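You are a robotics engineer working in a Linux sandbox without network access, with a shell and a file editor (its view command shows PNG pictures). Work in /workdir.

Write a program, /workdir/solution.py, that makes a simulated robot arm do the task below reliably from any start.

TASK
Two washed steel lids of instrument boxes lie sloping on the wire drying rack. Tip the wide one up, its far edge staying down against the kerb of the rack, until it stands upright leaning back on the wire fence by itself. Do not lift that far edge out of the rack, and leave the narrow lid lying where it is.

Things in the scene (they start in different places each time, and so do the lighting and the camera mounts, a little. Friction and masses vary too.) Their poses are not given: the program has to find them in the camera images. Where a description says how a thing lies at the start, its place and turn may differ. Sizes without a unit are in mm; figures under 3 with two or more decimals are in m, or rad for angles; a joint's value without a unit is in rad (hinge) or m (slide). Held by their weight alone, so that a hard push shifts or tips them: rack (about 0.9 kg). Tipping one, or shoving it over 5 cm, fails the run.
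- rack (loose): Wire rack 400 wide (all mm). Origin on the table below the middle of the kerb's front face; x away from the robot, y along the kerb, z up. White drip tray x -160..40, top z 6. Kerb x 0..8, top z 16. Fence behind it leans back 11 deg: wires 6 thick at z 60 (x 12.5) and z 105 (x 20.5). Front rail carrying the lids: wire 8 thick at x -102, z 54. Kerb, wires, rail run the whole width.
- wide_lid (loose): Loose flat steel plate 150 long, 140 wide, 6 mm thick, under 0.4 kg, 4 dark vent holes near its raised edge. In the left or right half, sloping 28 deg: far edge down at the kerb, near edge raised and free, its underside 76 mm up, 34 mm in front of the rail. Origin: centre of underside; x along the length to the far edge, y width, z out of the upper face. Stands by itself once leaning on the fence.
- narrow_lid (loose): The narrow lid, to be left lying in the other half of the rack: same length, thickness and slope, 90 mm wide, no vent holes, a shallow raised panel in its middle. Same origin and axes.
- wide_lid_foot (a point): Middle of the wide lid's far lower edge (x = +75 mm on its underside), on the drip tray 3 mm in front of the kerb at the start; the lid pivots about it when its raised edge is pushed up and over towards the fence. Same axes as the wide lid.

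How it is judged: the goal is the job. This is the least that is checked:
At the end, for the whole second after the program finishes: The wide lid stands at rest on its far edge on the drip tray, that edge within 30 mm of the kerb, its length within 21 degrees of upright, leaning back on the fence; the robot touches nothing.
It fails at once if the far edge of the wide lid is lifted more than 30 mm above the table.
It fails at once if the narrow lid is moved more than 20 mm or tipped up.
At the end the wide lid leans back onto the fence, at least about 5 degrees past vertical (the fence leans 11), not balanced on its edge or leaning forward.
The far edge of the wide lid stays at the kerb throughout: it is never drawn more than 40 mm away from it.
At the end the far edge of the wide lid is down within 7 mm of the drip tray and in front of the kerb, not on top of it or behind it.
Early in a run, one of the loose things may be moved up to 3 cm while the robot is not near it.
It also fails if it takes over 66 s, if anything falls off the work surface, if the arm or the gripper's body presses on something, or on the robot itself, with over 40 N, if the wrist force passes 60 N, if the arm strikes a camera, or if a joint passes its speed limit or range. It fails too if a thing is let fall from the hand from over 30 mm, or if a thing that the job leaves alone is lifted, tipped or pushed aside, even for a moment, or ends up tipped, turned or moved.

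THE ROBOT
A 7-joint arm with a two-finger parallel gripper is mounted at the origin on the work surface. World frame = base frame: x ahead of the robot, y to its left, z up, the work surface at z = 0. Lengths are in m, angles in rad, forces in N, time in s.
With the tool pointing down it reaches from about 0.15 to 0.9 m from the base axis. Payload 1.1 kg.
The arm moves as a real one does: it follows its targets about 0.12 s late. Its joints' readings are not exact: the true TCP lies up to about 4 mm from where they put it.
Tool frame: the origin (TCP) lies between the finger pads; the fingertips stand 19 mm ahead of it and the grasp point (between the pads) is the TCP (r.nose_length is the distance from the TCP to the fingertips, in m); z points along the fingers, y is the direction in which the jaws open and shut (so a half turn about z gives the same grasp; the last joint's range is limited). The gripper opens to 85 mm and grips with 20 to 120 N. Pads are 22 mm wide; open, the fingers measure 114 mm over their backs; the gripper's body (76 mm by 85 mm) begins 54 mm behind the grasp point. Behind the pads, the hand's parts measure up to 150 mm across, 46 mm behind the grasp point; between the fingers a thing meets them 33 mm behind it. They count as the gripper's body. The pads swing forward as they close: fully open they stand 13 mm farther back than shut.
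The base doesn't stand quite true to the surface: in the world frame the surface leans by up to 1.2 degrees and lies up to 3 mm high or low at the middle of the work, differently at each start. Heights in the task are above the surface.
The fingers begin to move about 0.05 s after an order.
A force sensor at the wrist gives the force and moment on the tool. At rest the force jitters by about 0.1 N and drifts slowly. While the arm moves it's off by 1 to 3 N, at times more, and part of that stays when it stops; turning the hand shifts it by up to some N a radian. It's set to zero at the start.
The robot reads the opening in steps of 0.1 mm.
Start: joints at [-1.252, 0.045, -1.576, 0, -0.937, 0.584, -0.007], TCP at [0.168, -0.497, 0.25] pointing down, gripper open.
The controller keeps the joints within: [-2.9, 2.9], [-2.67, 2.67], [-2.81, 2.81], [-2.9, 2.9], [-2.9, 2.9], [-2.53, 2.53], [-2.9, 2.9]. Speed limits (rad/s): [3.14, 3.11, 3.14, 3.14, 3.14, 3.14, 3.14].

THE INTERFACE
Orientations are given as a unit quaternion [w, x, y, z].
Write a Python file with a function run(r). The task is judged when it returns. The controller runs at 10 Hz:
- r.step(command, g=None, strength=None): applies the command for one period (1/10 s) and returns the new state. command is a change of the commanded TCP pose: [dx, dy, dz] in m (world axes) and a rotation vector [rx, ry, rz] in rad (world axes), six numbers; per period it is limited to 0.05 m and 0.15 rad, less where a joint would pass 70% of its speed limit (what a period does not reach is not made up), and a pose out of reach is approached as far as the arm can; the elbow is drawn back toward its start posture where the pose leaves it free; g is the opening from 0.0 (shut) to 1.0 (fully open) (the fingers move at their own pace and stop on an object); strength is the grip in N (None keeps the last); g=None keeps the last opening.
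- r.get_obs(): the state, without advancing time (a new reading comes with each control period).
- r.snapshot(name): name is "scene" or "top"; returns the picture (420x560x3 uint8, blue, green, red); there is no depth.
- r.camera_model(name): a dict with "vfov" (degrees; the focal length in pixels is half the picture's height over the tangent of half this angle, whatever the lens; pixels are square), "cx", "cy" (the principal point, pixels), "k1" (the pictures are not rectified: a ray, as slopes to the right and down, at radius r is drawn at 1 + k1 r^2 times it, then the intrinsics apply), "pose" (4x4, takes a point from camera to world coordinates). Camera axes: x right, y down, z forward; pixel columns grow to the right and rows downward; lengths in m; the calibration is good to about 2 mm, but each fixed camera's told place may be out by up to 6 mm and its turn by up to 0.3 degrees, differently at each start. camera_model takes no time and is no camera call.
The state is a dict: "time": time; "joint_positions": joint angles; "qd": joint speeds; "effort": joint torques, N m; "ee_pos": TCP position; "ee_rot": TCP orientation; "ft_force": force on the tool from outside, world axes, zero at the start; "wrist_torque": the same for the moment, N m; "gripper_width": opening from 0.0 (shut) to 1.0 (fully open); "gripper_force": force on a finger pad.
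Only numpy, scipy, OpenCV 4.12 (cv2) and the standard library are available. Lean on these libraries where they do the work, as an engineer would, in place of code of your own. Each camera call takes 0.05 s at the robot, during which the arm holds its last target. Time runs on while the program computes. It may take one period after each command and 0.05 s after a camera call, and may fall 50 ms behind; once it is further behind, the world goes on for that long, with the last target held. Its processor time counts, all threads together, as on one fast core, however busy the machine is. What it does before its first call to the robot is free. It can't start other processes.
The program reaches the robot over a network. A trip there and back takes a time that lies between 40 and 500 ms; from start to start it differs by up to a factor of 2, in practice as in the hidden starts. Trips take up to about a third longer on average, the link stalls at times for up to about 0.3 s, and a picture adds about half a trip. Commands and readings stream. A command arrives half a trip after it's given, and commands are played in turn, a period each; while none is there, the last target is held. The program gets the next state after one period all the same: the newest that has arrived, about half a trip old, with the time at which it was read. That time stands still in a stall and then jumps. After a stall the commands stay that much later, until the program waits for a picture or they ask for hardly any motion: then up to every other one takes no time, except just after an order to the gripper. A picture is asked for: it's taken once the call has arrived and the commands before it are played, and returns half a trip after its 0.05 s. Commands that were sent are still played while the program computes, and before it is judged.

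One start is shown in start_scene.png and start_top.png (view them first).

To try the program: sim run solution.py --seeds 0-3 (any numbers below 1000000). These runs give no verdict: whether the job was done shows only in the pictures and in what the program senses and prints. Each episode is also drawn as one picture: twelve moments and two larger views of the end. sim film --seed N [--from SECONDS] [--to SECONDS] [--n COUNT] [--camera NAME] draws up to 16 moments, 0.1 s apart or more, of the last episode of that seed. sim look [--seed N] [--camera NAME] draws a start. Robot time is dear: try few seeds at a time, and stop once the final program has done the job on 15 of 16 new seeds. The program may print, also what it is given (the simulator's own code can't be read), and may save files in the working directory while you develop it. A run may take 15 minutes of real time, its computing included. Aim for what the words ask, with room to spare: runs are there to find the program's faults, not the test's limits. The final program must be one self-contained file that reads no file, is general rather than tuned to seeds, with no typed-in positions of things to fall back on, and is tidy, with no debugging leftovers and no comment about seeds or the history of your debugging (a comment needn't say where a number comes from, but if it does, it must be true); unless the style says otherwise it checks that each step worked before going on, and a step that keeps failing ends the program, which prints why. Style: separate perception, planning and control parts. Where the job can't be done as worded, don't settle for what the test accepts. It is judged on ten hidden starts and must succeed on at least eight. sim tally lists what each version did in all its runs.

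View /workdir/start_scene.png

View /workdir/start_top.png

```bash
cd /workdir; ls -la; sim --help; sim run --help; sim look --help; sim film --help; nproc; python3 -c "import matplotlib"
```

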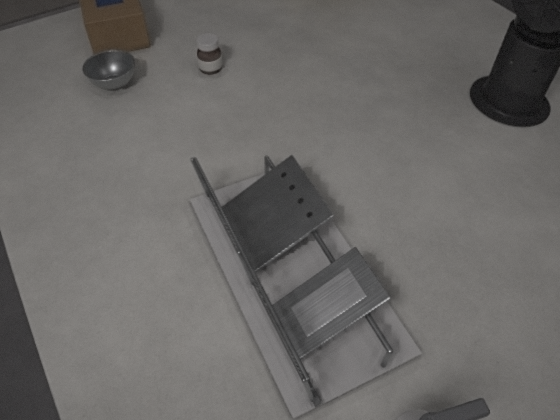

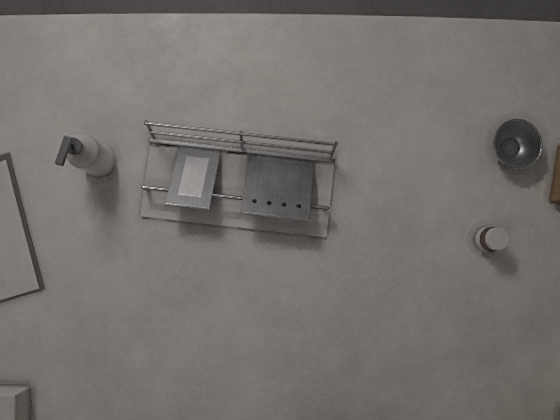

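```text
total 528
drwxr-xr-x  3 agent agent   4096 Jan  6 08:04 .
drwxr-xr-x 23 root  root    4096 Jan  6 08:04 ..
drwxr-xr-x  2 agent agent   4096 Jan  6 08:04 pics
-rw-r--r--  1 agent agent 270009 Jan  1  1970 start_scene.png
-rw-r--r--  1 agent agent 255088 Jan  1  1970 start_top.png
usage: sim [-h] {run,look,film,tally} ...

positional arguments:
  {run,look,film,tally}

options:
  -h, --help            show this help message and exit
usage: sim run [-h] [--seeds SEEDS] [--film] program

positional arguments:
  program

options:
  -h, --help     show this help message and exit
  --seeds SEEDS
  --film
usage: sim look [-h] [--seed SEED] [--camera CAMERA]

options:
  -h, --help       show this help message and exit
  --seed SEED
  --camera CAMERA
usage: sim film [-h] [--seed SEED] [--from START] [--to STOP] [--n N]
                [--camera CAMERA]

options:
  -h, --help       show this help message and exit
  --seed SEED
  --from START
  --to STOP
  --n N
  --camera CAMERA
4
Traceback (most recent call last):
  File "<string>", line 1, in <module>
    import matplotlib
ModuleNotFoundError: No module named 'matplotlib'
```

```bash
cd /workdir; mkdir -p data; cat > grab.py <<'E'
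import numpy as np, cv2, pickle, time, os
def run(r):
    o=r.get_obs()
    d={'obs':o}
    for n in ('scene','top'):
        d[n]=r.snapshot(n); d[n+'_m']=r.camera_model(n)
    k=len(os.listdir('data'))
    pickle.dump(d,open('data/g%02d.pkl'%k,'wb'))
    print(k,o,d['scene_m'],d['top_m'],r.nose_length, [a for a in dir(r) if a[0]!='_'])
E
sim run grab.py --seeds 0-1; sim look --seed 2; ls pics data; sim tally
```

```text
seed 0: ran (1.92 s)
  peaks (forces smoothed over 0.04 s; joint_speed as a share of its limit): {'wrist_N': 0.06, 'joint_speed': 0.0}
  printed:
    1 {'time': 0.0, 'joint_positions': array([-1.25251706e+00,  4.51823296e-02, -1.57648329e+00,  8.44014064e-05,
           -9.36936661e-01,  5.84354460e-01, -7.46335039e-03]), 'qd': array([-1.01901796e-03, -3.59357846e-04, -5.17824734e-04, -3.21988761e-04,
            8.55836717e-04,  1.53451872e-03, -3.70609368e-05]), 'effort': array([-1.10022042e-01, -2.89995337e+01,  2.69119735e+01, -6.91418776e-01,
            1.59322722e+00, -3.13591078e-02,  1.22177609e-02]), 'ee_pos': array([ 0.16792308, -0.49702715,  0.24962264]), 'ee_rot': array([-4.35873633e-04,  8.12406246e-01, -5.83091438e-01, -5.26283220e-04]), 'ft_force': array([0., 0., 0.]), 'wrist_torque': array([-0.00190081, -0.00122952, -0.00285913]), 'gripper_force': 0.0, 'gripper_width': 1.0004215456674472} {'vfov': 46.58527545335391, 'cx': 280.8246433460109, 'cy': 206.66791571346653, 'k1': -0.06624826779878765, 'pose': array([[-0.85502275,  0.40532676, -0.32349082,  0.82245609],
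           [ 0.5183995 ,  0.68496175, -0.51194664,  0.43116621],
           [ 0.01407317, -0.60542351, -0.79577907,  0.67632287],
           [ 0.        ,  0.        ,  0.        ,  1.        ]])} {'vfov': 40.90453609181237, 'cx': 280.5768420785726, 'cy': 206.68505687064277, 'k1': -0.09338741726806987, 'pose': array([[-0.00734965, -0.99586095,  0.09059226,  0.47925998],
           [-0.99993233,  0.00813614,  0.00831538,  0.00424669],
           [-0.00901804, -0.09052502, -0.99585335,  1.1950525 ],
           [ 0.        ,  0.        ,  0.        ,  1.        ]])} 0.019 ['PlanningError', 'camera_model', 'get_obs', 'nose_length', 'snapshot', 'step']
seed 1: ran (2.15 s)
  peaks (forces smoothed over 0.04 s; joint_speed as a share of its limit): {'wrist_N': 0.02, 'joint_speed': 0.0}
  printed:
    0 {'time': 0.0, 'joint_positions': array([-1.25250431e+00,  4.52102221e-02, -1.57653665e+00,  5.15502939e-05,
           -9.36927068e-01,  5.84414650e-01, -7.50967654e-03]), 'qd': array([-9.30939856e-04, -7.81421538e-05,  1.36577081e-03,  9.62578861e-04,
            5.45770779e-04,  5.78505972e-04,  3.62061482e-04]), 'effort': array([ 3.52319166e-01, -2.27415769e+01,  2.14366309e+01, -5.92549489e-01,
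            1.57757259e+00, -1.17499867e-02,  1.19483695e-02]), 'ee_pos': array([ 0.16790571, -0.4969943 ,  0.24958194]), 'ee_rot': array([-4.61467205e-04,  8.12423908e-01, -5.83066748e-01, -5.89210521e-04]), 'ft_force': array([0., 0., 0.]), 'wrist_torque': array([ 0.00282141, -0.00645526,  0.00190986]), 'gripper_force': 0.0, 'gripper_width': 1.0004215456674472} {'vfov': 46.58527545335391, 'cx': 280.8246433460109, 'cy': 206.66791571346653, 'k1': -0.06624826779878765, 'pose': array([[-0.83241817,  0.42488813, -0.35573875,  0.83540568],
           [ 0.55384909,  0.65898669, -0.50890837,  0.41794291],
           [ 0.01819798, -0.62065016, -0.7838764 ,  0.6260112 ],
           [ 0.        ,  0.        ,  0.        ,  1.        ]])} {'vfov': 40.90453609181237, 'cx': 280.5768420785726, 'cy': 206.68505687064277, 'k1': -0.09338741726806987, 'pose': array([[-2.01351108e-02, -9.96260628e-01,  8.40198749e-02,
             4.81460562e-01],
           [-9.99796456e-01,  2.01710079e-02, -4.21703813e-04,
             2.94549038e-02],
           [-1.27463865e-03, -8.40112642e-02, -9.96463990e-01,
             1.21515153e+00],
           [ 0.00000000e+00,  0.00000000e+00,  0.00000000e+00,
             1.00000000e+00]])} 0.019 ['PlanningError', 'camera_model', 'get_obs', 'nose_length', 'snapshot', 'step']
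2 run
picture: /workdir/pics/look_1.png
data:
g00.pkl
g01.pkl

pics:
look_1.png
version 1, grab.py: 2 runs, on seeds 0-1; peak wrist force 0 N, highest fall 0 mm, largest shift of a thing to be left alone 0 mm
The program as it stands hasn't run.
```

```bash
cd /workdir; cat > grab.py <<'E'
import numpy as np, cv2, pickle, time, os
def run(r):
    o=r.get_obs()
    d={'obs':o}
    for n in ('scene','top'):
        d[n]=r.snapshot(n); d[n+'_m']=r.camera_model(n)
    k='%05d'%int(d['top_m']['pose'][2,3]*1e7%1e5)
    pickle.dump(d,open('data/g%s.pkl'%k,'wb'))
    print(k,d['scene_m']['pose'][:3,3],d['top_m']['pose'][:3,3])
E
sim run grab.py --seeds 2-11 | grep -v -e peaks -e printed; cat > mont.py <<'E'
import pickle,glob,cv2,numpy as np
fs=sorted(glob.glob('data/g*.pkl'));print(fs)
D=[pickle.load(open(f,'rb')) for f in fs]
for n in('scene','top'):
    cv2.imwrite('m_%s.png'%n,np.vstack([np.hstack([d[n] for d in D[i:i+3]]) for i in range(0,12,3)]))
E
python3 mont.py
```

View /workdir/pics/look_1.png

View /workdir/m_scene.png

View /workdir/m_top.png

```text
seed 2: ran (2.15 s)
    80652 [0.83920494 0.43569683 0.66103197] [0.46848381 0.02817124 1.21806527]
seed 3: ran (1.92 s)
    54103 [0.82767652 0.42559557 0.66132701] [0.46163117 0.02127064 1.21541037]
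seed 4: ran (2.17 s)
    12134 [0.8460238  0.45678285 0.65418641] [0.47672987 0.01932338 1.22121345]
seed 5: ran (2.38 s)
    38670 [0.8287894  0.41515957 0.66087916] [0.47173989 0.01927089 1.20386707]
seed 6: ran (2.0 s)
    03547 [0.83332192 0.43056632 0.66192409] [0.51569297 0.00976302 1.21035471]
seed 7: ran (2.36 s)
    75798 [0.81050057 0.41116471 0.64012549] [ 4.46915851e-01 -7.55358080e-04  1.19757983e+00]
seed 8: ran (1.99 s)
    97054 [0.85988178 0.43893036 0.62690018] [0.50171375 0.03859995 1.20970547]
seed 9: ran (2.13 s)
    87404 [0.83833063 0.45025457 0.63463459] [0.48809332 0.03613143 1.21874045]
seed 10: ran (1.89 s)
    62133 [0.83426467 0.43861139 0.65450929] [0.51480917 0.00911331 1.22621333]
seed 11: ran (2.09 s)
    05719 [0.81188045 0.45936318 0.65054493] [0.45880628 0.02799845 1.22057199]
10 run
['data/g00.pkl', 'data/g01.pkl', 'data/g03547.pkl', 'data/g05719.pkl', 'data/g12134.pkl', 'data/g38670.pkl', 'data/g54103.pkl', 'data/g62133.pkl', 'data/g75798.pkl', 'data/g80652.pkl', 'data/g87404.pkl', 'data/g97054.pkl']
```

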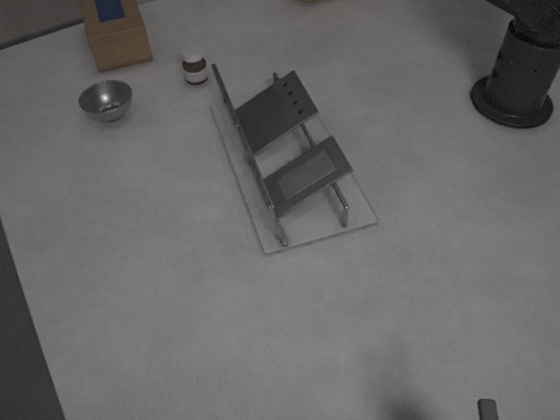

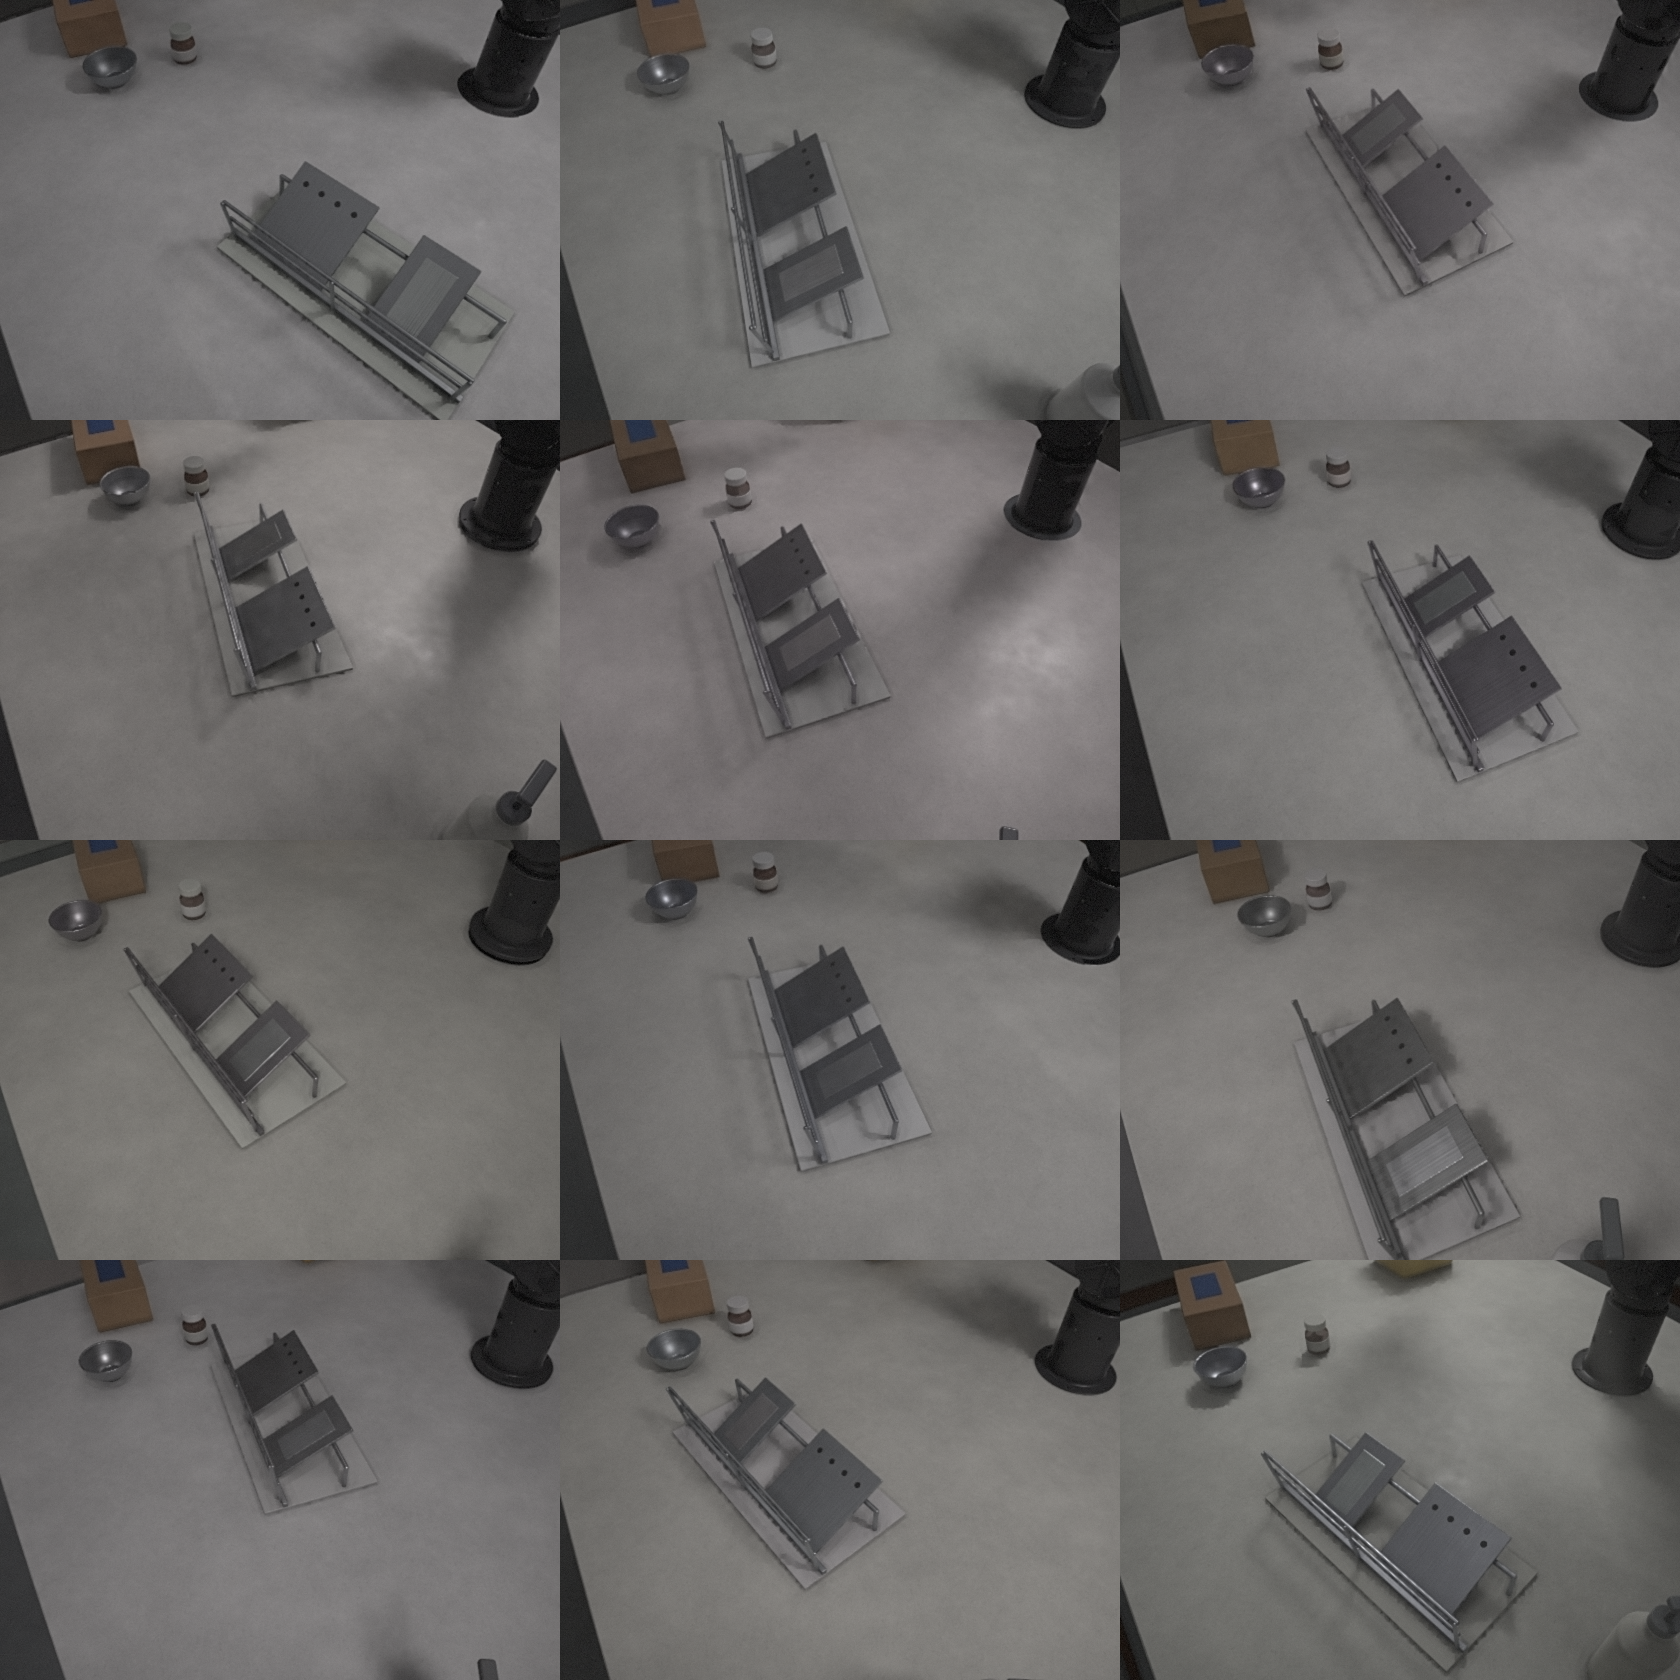

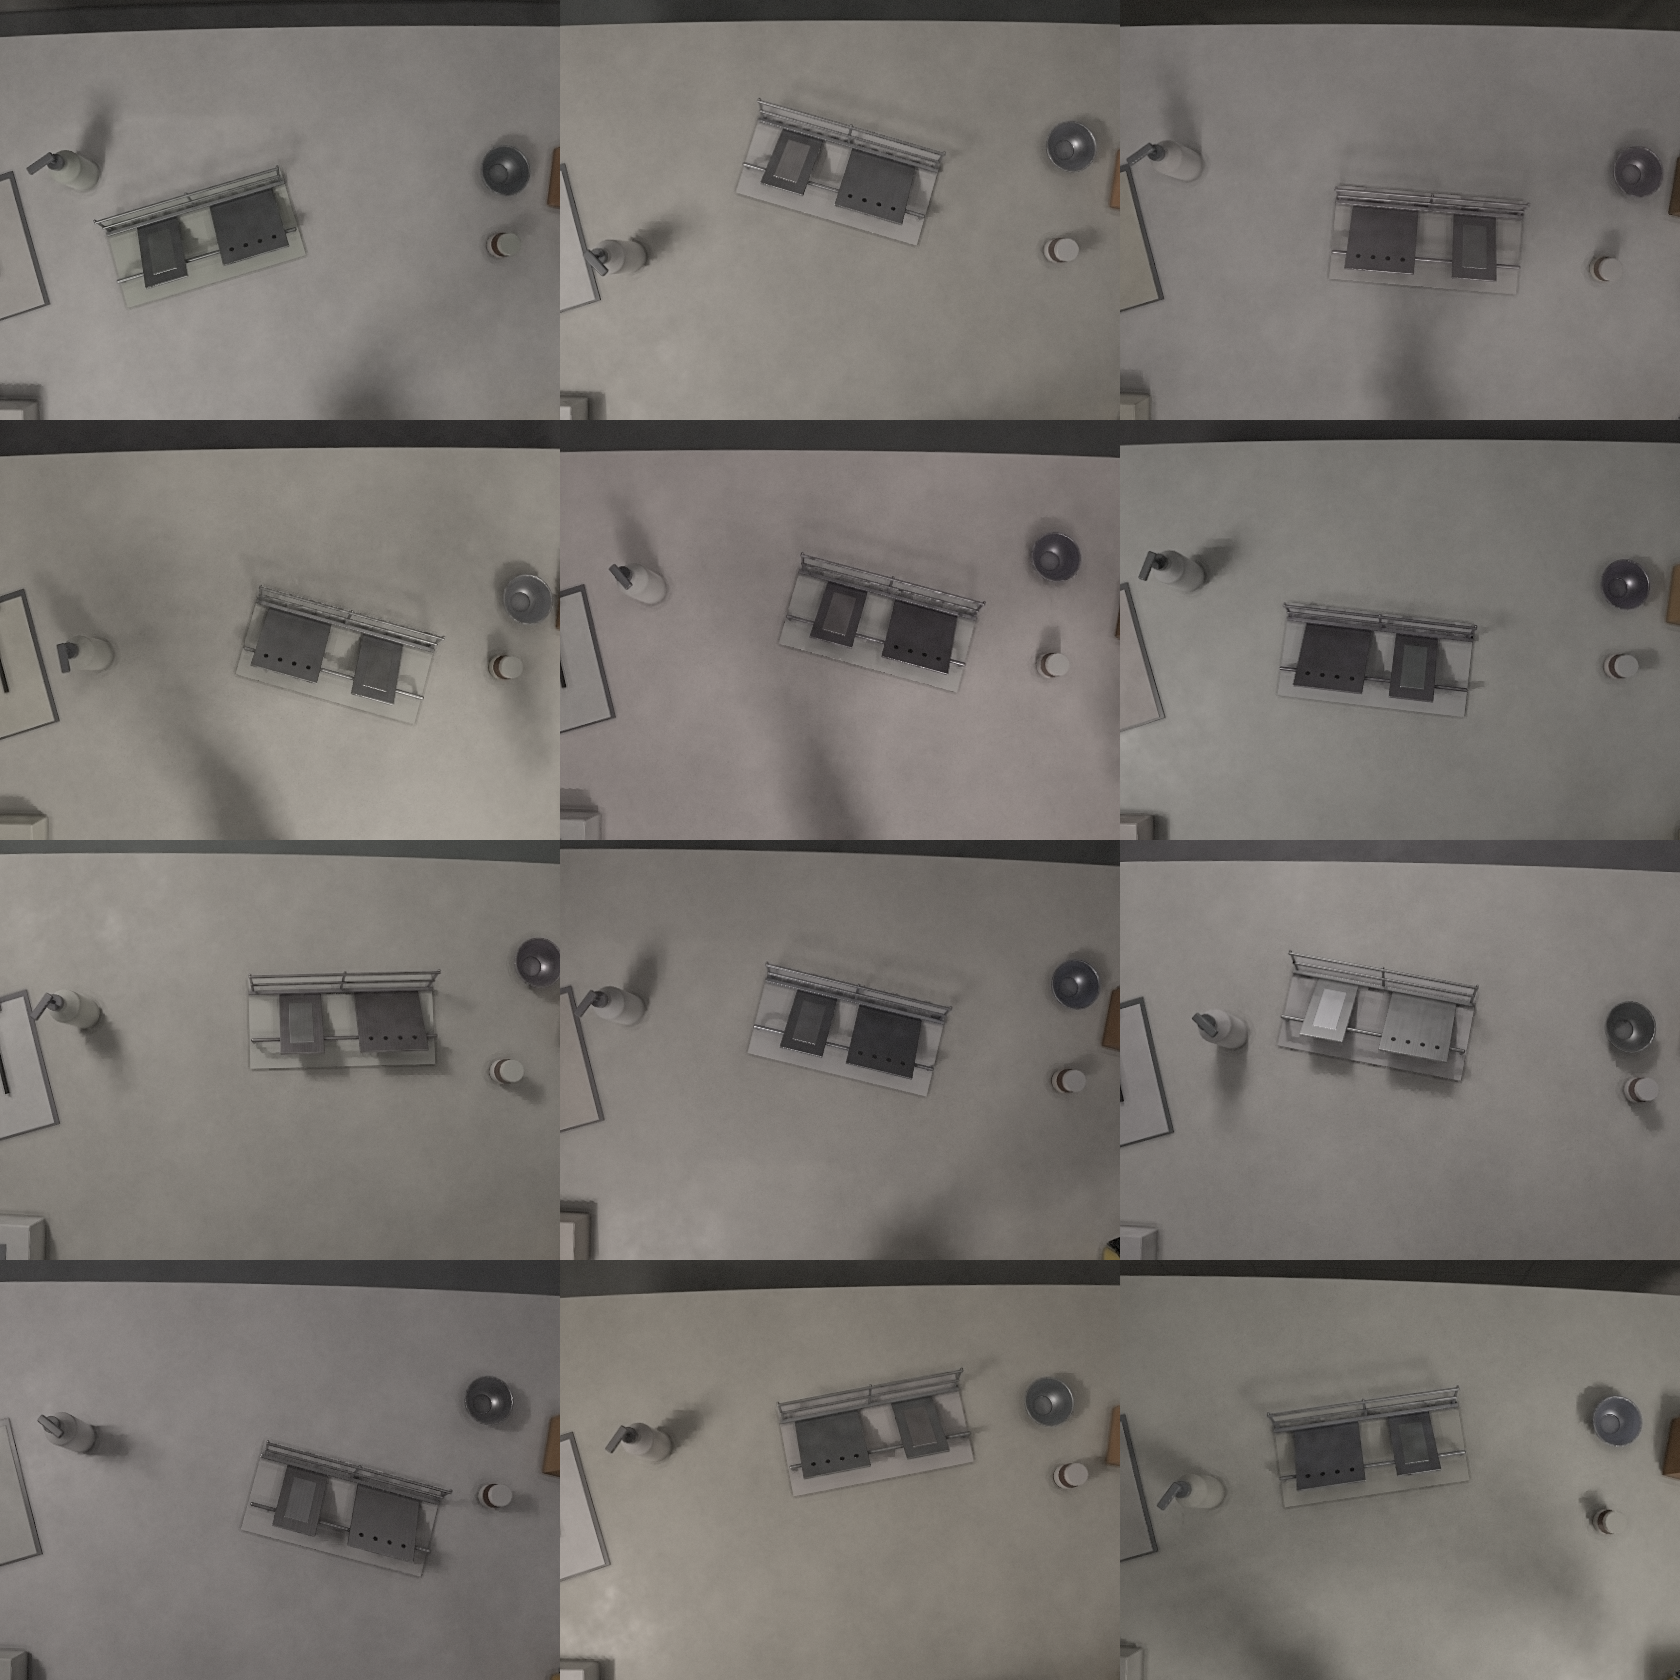

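```bash
cd /workdir; cat > z.py <<'E'
import pickle,glob,cv2,numpy as np
a=pickle.load(open('data/g97054.pkl','rb'));b=pickle.load(open('data/g75798.pkl','rb'))
f=lambda im,x,y:cv2.convertScaleAbs(cv2.resize(im[y:y+200,x:x+280],None,fx=3.2,fy=3.2,interpolation=cv2.INTER_CUBIC),alpha=1.6)
cv2.imwrite('z.png',np.vstack([np.hstack([f(a['scene'],140,170),f(a['top'],110,90)]),np.hstack([f(b['scene'],150,150),f(b['top'],120,80)])]))
E
python3 z.py
```

View /workdir/z.png

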